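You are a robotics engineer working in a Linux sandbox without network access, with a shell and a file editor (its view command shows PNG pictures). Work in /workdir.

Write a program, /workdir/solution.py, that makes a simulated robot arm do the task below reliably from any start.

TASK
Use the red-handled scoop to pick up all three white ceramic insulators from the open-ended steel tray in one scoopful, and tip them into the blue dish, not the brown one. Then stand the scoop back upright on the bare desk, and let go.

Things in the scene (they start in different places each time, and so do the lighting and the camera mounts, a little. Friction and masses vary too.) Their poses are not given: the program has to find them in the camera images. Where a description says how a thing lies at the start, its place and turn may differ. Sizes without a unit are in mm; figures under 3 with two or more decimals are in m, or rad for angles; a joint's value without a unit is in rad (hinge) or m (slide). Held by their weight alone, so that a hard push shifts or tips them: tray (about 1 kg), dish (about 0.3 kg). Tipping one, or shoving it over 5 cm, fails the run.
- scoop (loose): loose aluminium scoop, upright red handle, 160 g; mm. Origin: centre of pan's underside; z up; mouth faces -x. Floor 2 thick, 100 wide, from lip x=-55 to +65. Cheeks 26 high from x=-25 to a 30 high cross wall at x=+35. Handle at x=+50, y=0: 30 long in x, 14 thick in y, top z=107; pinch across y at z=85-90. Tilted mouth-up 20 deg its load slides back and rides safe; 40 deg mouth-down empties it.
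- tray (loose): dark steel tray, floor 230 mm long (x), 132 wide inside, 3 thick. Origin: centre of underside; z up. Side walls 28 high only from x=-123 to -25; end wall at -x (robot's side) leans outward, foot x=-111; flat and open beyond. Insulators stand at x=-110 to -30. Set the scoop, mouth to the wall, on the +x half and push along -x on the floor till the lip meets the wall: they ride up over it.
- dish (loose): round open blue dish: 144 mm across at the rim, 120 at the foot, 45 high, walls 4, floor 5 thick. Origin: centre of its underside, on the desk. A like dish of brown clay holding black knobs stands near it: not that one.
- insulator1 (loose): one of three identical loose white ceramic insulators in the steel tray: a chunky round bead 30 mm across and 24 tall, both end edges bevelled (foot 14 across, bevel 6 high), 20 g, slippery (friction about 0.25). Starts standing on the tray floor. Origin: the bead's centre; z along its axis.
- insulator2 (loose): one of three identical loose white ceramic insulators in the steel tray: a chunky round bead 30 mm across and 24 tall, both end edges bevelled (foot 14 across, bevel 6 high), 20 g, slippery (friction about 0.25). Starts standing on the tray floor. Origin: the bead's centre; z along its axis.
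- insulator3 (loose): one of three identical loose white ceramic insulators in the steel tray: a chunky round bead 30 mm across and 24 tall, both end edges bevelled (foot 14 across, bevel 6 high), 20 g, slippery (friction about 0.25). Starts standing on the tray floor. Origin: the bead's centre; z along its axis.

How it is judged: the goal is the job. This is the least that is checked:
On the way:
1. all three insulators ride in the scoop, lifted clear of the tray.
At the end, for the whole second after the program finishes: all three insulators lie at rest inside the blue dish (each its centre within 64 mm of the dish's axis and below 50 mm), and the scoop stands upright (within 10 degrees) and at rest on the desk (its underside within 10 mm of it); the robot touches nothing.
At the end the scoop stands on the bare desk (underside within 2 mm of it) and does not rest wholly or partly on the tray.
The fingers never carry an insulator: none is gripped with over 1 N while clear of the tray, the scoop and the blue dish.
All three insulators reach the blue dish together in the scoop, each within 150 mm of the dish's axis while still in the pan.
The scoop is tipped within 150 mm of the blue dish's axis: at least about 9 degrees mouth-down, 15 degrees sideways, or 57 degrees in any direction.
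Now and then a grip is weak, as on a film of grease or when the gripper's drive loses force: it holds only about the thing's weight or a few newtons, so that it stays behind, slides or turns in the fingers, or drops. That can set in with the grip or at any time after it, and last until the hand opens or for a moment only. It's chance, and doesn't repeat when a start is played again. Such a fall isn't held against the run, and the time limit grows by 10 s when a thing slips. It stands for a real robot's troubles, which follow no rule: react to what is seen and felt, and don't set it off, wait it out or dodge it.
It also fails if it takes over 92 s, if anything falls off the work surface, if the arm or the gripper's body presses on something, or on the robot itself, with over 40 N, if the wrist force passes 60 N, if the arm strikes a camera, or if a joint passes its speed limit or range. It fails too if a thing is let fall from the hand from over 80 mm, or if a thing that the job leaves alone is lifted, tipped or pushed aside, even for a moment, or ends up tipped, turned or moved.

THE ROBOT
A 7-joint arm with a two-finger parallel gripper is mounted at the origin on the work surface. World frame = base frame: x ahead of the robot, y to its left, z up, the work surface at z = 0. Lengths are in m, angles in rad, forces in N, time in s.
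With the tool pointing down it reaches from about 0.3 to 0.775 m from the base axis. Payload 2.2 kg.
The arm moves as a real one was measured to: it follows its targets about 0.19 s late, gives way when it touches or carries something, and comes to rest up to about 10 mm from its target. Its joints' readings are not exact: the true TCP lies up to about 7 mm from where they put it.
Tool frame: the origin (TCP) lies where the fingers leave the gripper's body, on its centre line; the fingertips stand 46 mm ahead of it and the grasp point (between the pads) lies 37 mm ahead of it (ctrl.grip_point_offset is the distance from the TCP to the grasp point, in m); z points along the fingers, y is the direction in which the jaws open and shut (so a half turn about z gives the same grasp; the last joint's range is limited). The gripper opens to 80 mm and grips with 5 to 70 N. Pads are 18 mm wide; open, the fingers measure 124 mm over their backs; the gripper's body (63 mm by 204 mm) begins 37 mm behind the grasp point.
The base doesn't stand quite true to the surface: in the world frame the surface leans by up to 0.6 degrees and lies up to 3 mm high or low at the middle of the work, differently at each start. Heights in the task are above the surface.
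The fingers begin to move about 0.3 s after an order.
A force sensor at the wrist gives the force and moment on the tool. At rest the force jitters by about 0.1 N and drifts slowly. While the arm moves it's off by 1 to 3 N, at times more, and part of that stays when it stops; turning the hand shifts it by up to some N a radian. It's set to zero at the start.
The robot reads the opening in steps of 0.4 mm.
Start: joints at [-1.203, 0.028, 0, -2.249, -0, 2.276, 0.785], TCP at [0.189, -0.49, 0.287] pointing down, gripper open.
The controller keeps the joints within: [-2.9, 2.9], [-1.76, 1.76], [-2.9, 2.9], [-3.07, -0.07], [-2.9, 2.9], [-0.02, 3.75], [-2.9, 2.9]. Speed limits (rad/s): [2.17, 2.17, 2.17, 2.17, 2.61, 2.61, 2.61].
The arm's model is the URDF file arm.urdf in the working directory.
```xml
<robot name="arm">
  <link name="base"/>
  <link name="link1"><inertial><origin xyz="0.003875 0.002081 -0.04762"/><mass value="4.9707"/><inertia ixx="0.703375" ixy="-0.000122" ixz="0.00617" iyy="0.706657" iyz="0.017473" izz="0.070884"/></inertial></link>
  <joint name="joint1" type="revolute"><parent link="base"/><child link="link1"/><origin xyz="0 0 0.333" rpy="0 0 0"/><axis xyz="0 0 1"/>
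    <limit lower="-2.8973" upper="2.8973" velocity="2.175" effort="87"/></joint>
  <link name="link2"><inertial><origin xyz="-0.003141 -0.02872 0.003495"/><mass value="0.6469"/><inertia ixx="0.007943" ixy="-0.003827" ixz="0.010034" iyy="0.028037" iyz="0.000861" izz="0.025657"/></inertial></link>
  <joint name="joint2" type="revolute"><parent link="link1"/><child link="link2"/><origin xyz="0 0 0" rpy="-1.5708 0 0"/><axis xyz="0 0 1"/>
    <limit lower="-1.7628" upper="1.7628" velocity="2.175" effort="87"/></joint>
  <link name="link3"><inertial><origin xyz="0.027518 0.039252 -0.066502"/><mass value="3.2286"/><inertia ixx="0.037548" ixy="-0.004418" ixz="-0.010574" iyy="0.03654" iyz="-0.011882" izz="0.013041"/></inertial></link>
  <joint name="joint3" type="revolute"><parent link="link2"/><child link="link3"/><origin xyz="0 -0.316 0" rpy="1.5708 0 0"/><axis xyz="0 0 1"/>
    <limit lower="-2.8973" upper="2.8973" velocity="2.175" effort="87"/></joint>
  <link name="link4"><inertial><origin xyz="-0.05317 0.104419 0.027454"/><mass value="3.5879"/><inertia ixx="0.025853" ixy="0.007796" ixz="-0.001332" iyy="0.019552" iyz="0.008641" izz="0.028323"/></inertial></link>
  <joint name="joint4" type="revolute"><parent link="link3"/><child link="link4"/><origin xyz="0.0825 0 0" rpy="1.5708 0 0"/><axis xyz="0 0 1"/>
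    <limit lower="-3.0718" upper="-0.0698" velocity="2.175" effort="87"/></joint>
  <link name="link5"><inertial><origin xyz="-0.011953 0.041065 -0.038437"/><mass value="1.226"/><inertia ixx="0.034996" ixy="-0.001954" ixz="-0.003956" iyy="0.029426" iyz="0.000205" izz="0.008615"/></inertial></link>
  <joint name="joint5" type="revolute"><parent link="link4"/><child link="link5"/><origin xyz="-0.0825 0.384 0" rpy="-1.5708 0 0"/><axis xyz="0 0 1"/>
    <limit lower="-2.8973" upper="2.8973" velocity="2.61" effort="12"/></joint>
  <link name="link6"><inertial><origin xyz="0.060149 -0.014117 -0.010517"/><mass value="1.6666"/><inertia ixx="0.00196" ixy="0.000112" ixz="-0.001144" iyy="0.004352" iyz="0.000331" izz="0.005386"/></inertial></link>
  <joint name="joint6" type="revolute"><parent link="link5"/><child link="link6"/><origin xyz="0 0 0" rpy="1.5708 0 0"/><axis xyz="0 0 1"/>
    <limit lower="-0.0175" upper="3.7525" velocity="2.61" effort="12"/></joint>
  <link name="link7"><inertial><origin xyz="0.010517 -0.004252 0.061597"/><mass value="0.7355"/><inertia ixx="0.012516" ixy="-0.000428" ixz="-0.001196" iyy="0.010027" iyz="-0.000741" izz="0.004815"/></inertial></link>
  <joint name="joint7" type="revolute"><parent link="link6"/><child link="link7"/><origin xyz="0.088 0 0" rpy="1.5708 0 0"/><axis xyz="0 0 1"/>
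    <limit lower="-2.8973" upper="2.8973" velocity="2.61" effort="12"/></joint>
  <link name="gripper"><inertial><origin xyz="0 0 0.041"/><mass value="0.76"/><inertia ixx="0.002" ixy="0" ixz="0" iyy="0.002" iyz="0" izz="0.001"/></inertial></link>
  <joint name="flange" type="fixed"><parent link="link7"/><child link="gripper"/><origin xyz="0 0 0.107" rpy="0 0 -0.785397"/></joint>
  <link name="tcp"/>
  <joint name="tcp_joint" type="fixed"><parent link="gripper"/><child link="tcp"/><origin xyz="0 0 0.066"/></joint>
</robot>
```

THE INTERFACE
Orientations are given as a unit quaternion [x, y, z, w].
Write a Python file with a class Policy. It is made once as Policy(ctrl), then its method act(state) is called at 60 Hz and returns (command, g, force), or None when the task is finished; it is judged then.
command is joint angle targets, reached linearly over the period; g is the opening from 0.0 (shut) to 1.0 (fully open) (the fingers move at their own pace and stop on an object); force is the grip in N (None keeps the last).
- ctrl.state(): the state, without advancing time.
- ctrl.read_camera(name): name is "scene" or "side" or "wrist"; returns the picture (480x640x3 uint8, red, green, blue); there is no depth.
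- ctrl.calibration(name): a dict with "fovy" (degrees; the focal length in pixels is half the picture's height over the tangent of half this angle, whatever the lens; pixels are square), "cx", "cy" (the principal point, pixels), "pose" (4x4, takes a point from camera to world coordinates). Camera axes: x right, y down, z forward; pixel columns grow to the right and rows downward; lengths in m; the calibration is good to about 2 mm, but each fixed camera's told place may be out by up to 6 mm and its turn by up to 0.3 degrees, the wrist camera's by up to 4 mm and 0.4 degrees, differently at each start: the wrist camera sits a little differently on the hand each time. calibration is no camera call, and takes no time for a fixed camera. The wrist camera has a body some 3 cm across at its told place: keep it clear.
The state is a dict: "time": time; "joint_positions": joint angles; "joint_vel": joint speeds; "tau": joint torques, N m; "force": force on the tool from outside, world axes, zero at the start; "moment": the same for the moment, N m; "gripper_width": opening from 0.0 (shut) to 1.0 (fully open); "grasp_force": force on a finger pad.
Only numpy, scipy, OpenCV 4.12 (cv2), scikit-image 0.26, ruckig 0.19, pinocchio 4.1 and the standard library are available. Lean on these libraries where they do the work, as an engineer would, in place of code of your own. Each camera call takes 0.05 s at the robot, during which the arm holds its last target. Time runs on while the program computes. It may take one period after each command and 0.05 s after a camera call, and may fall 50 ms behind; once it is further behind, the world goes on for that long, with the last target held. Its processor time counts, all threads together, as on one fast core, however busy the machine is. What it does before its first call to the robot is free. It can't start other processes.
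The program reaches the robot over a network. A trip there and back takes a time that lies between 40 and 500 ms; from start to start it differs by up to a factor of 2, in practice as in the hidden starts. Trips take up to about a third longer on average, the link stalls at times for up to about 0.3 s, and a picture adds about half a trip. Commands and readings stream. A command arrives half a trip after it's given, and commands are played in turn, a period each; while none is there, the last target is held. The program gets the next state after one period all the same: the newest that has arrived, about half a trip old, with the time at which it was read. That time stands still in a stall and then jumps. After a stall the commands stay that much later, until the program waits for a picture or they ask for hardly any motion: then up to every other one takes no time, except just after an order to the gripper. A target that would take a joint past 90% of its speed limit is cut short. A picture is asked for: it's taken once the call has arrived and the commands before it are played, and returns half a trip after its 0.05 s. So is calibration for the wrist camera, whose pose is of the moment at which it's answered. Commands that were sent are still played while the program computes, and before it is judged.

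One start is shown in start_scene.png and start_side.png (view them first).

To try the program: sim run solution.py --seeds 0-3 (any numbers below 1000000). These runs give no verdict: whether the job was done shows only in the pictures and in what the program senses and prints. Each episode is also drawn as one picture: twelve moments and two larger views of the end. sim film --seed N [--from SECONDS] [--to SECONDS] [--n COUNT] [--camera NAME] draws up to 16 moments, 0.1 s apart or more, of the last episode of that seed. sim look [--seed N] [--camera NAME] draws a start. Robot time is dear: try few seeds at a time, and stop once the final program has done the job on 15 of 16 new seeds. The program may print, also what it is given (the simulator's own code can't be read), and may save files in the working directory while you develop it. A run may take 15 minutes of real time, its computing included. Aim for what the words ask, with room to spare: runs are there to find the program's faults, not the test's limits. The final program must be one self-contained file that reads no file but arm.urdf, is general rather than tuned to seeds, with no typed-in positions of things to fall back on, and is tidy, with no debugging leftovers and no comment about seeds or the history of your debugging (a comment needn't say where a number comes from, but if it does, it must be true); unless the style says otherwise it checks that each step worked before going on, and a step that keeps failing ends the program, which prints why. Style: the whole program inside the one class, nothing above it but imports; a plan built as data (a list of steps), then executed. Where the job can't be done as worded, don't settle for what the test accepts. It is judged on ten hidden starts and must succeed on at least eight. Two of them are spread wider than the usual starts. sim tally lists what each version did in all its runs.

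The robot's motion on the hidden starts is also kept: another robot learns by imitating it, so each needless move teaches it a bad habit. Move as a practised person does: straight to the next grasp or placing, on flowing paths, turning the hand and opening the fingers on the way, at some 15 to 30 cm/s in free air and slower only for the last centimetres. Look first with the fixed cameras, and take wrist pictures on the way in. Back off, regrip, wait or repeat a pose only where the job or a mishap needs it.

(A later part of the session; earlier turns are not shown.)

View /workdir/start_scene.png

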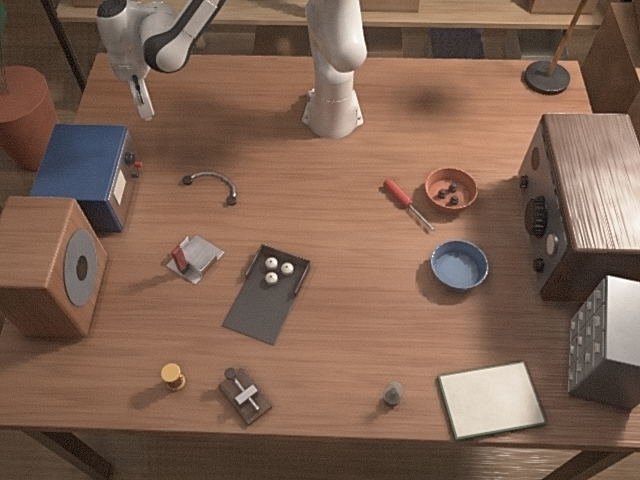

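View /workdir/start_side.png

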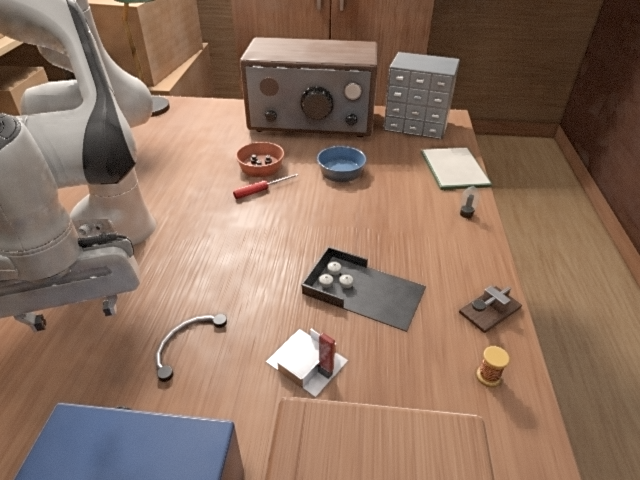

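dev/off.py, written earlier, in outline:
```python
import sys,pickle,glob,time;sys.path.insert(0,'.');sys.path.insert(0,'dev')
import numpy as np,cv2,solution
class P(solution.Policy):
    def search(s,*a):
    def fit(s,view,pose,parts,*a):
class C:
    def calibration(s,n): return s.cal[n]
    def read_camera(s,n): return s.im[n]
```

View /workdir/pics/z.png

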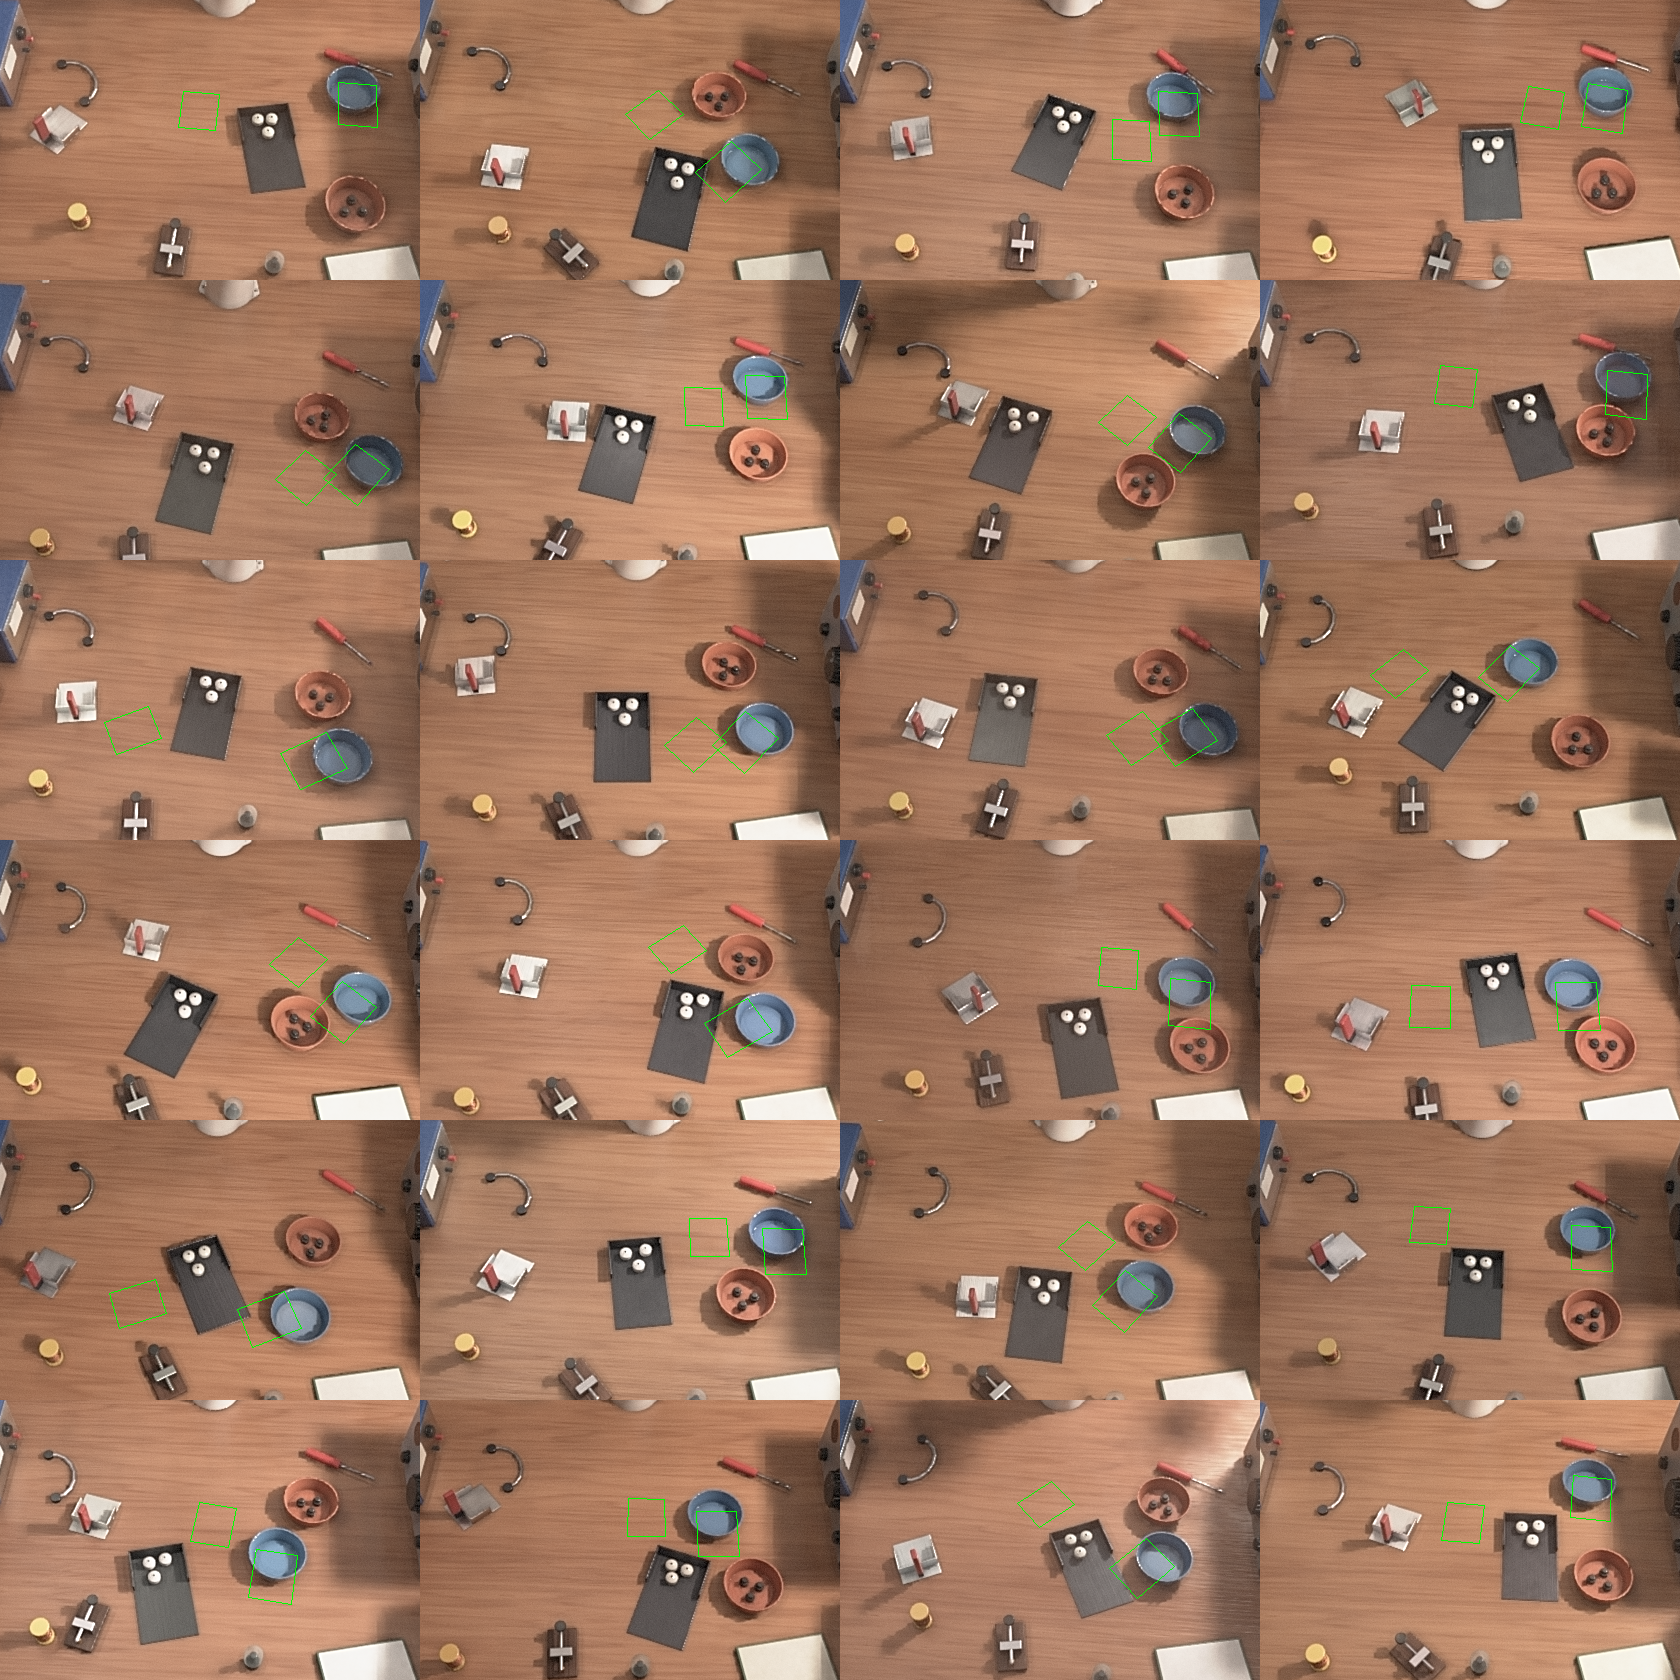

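View /workdir/pics/z.png

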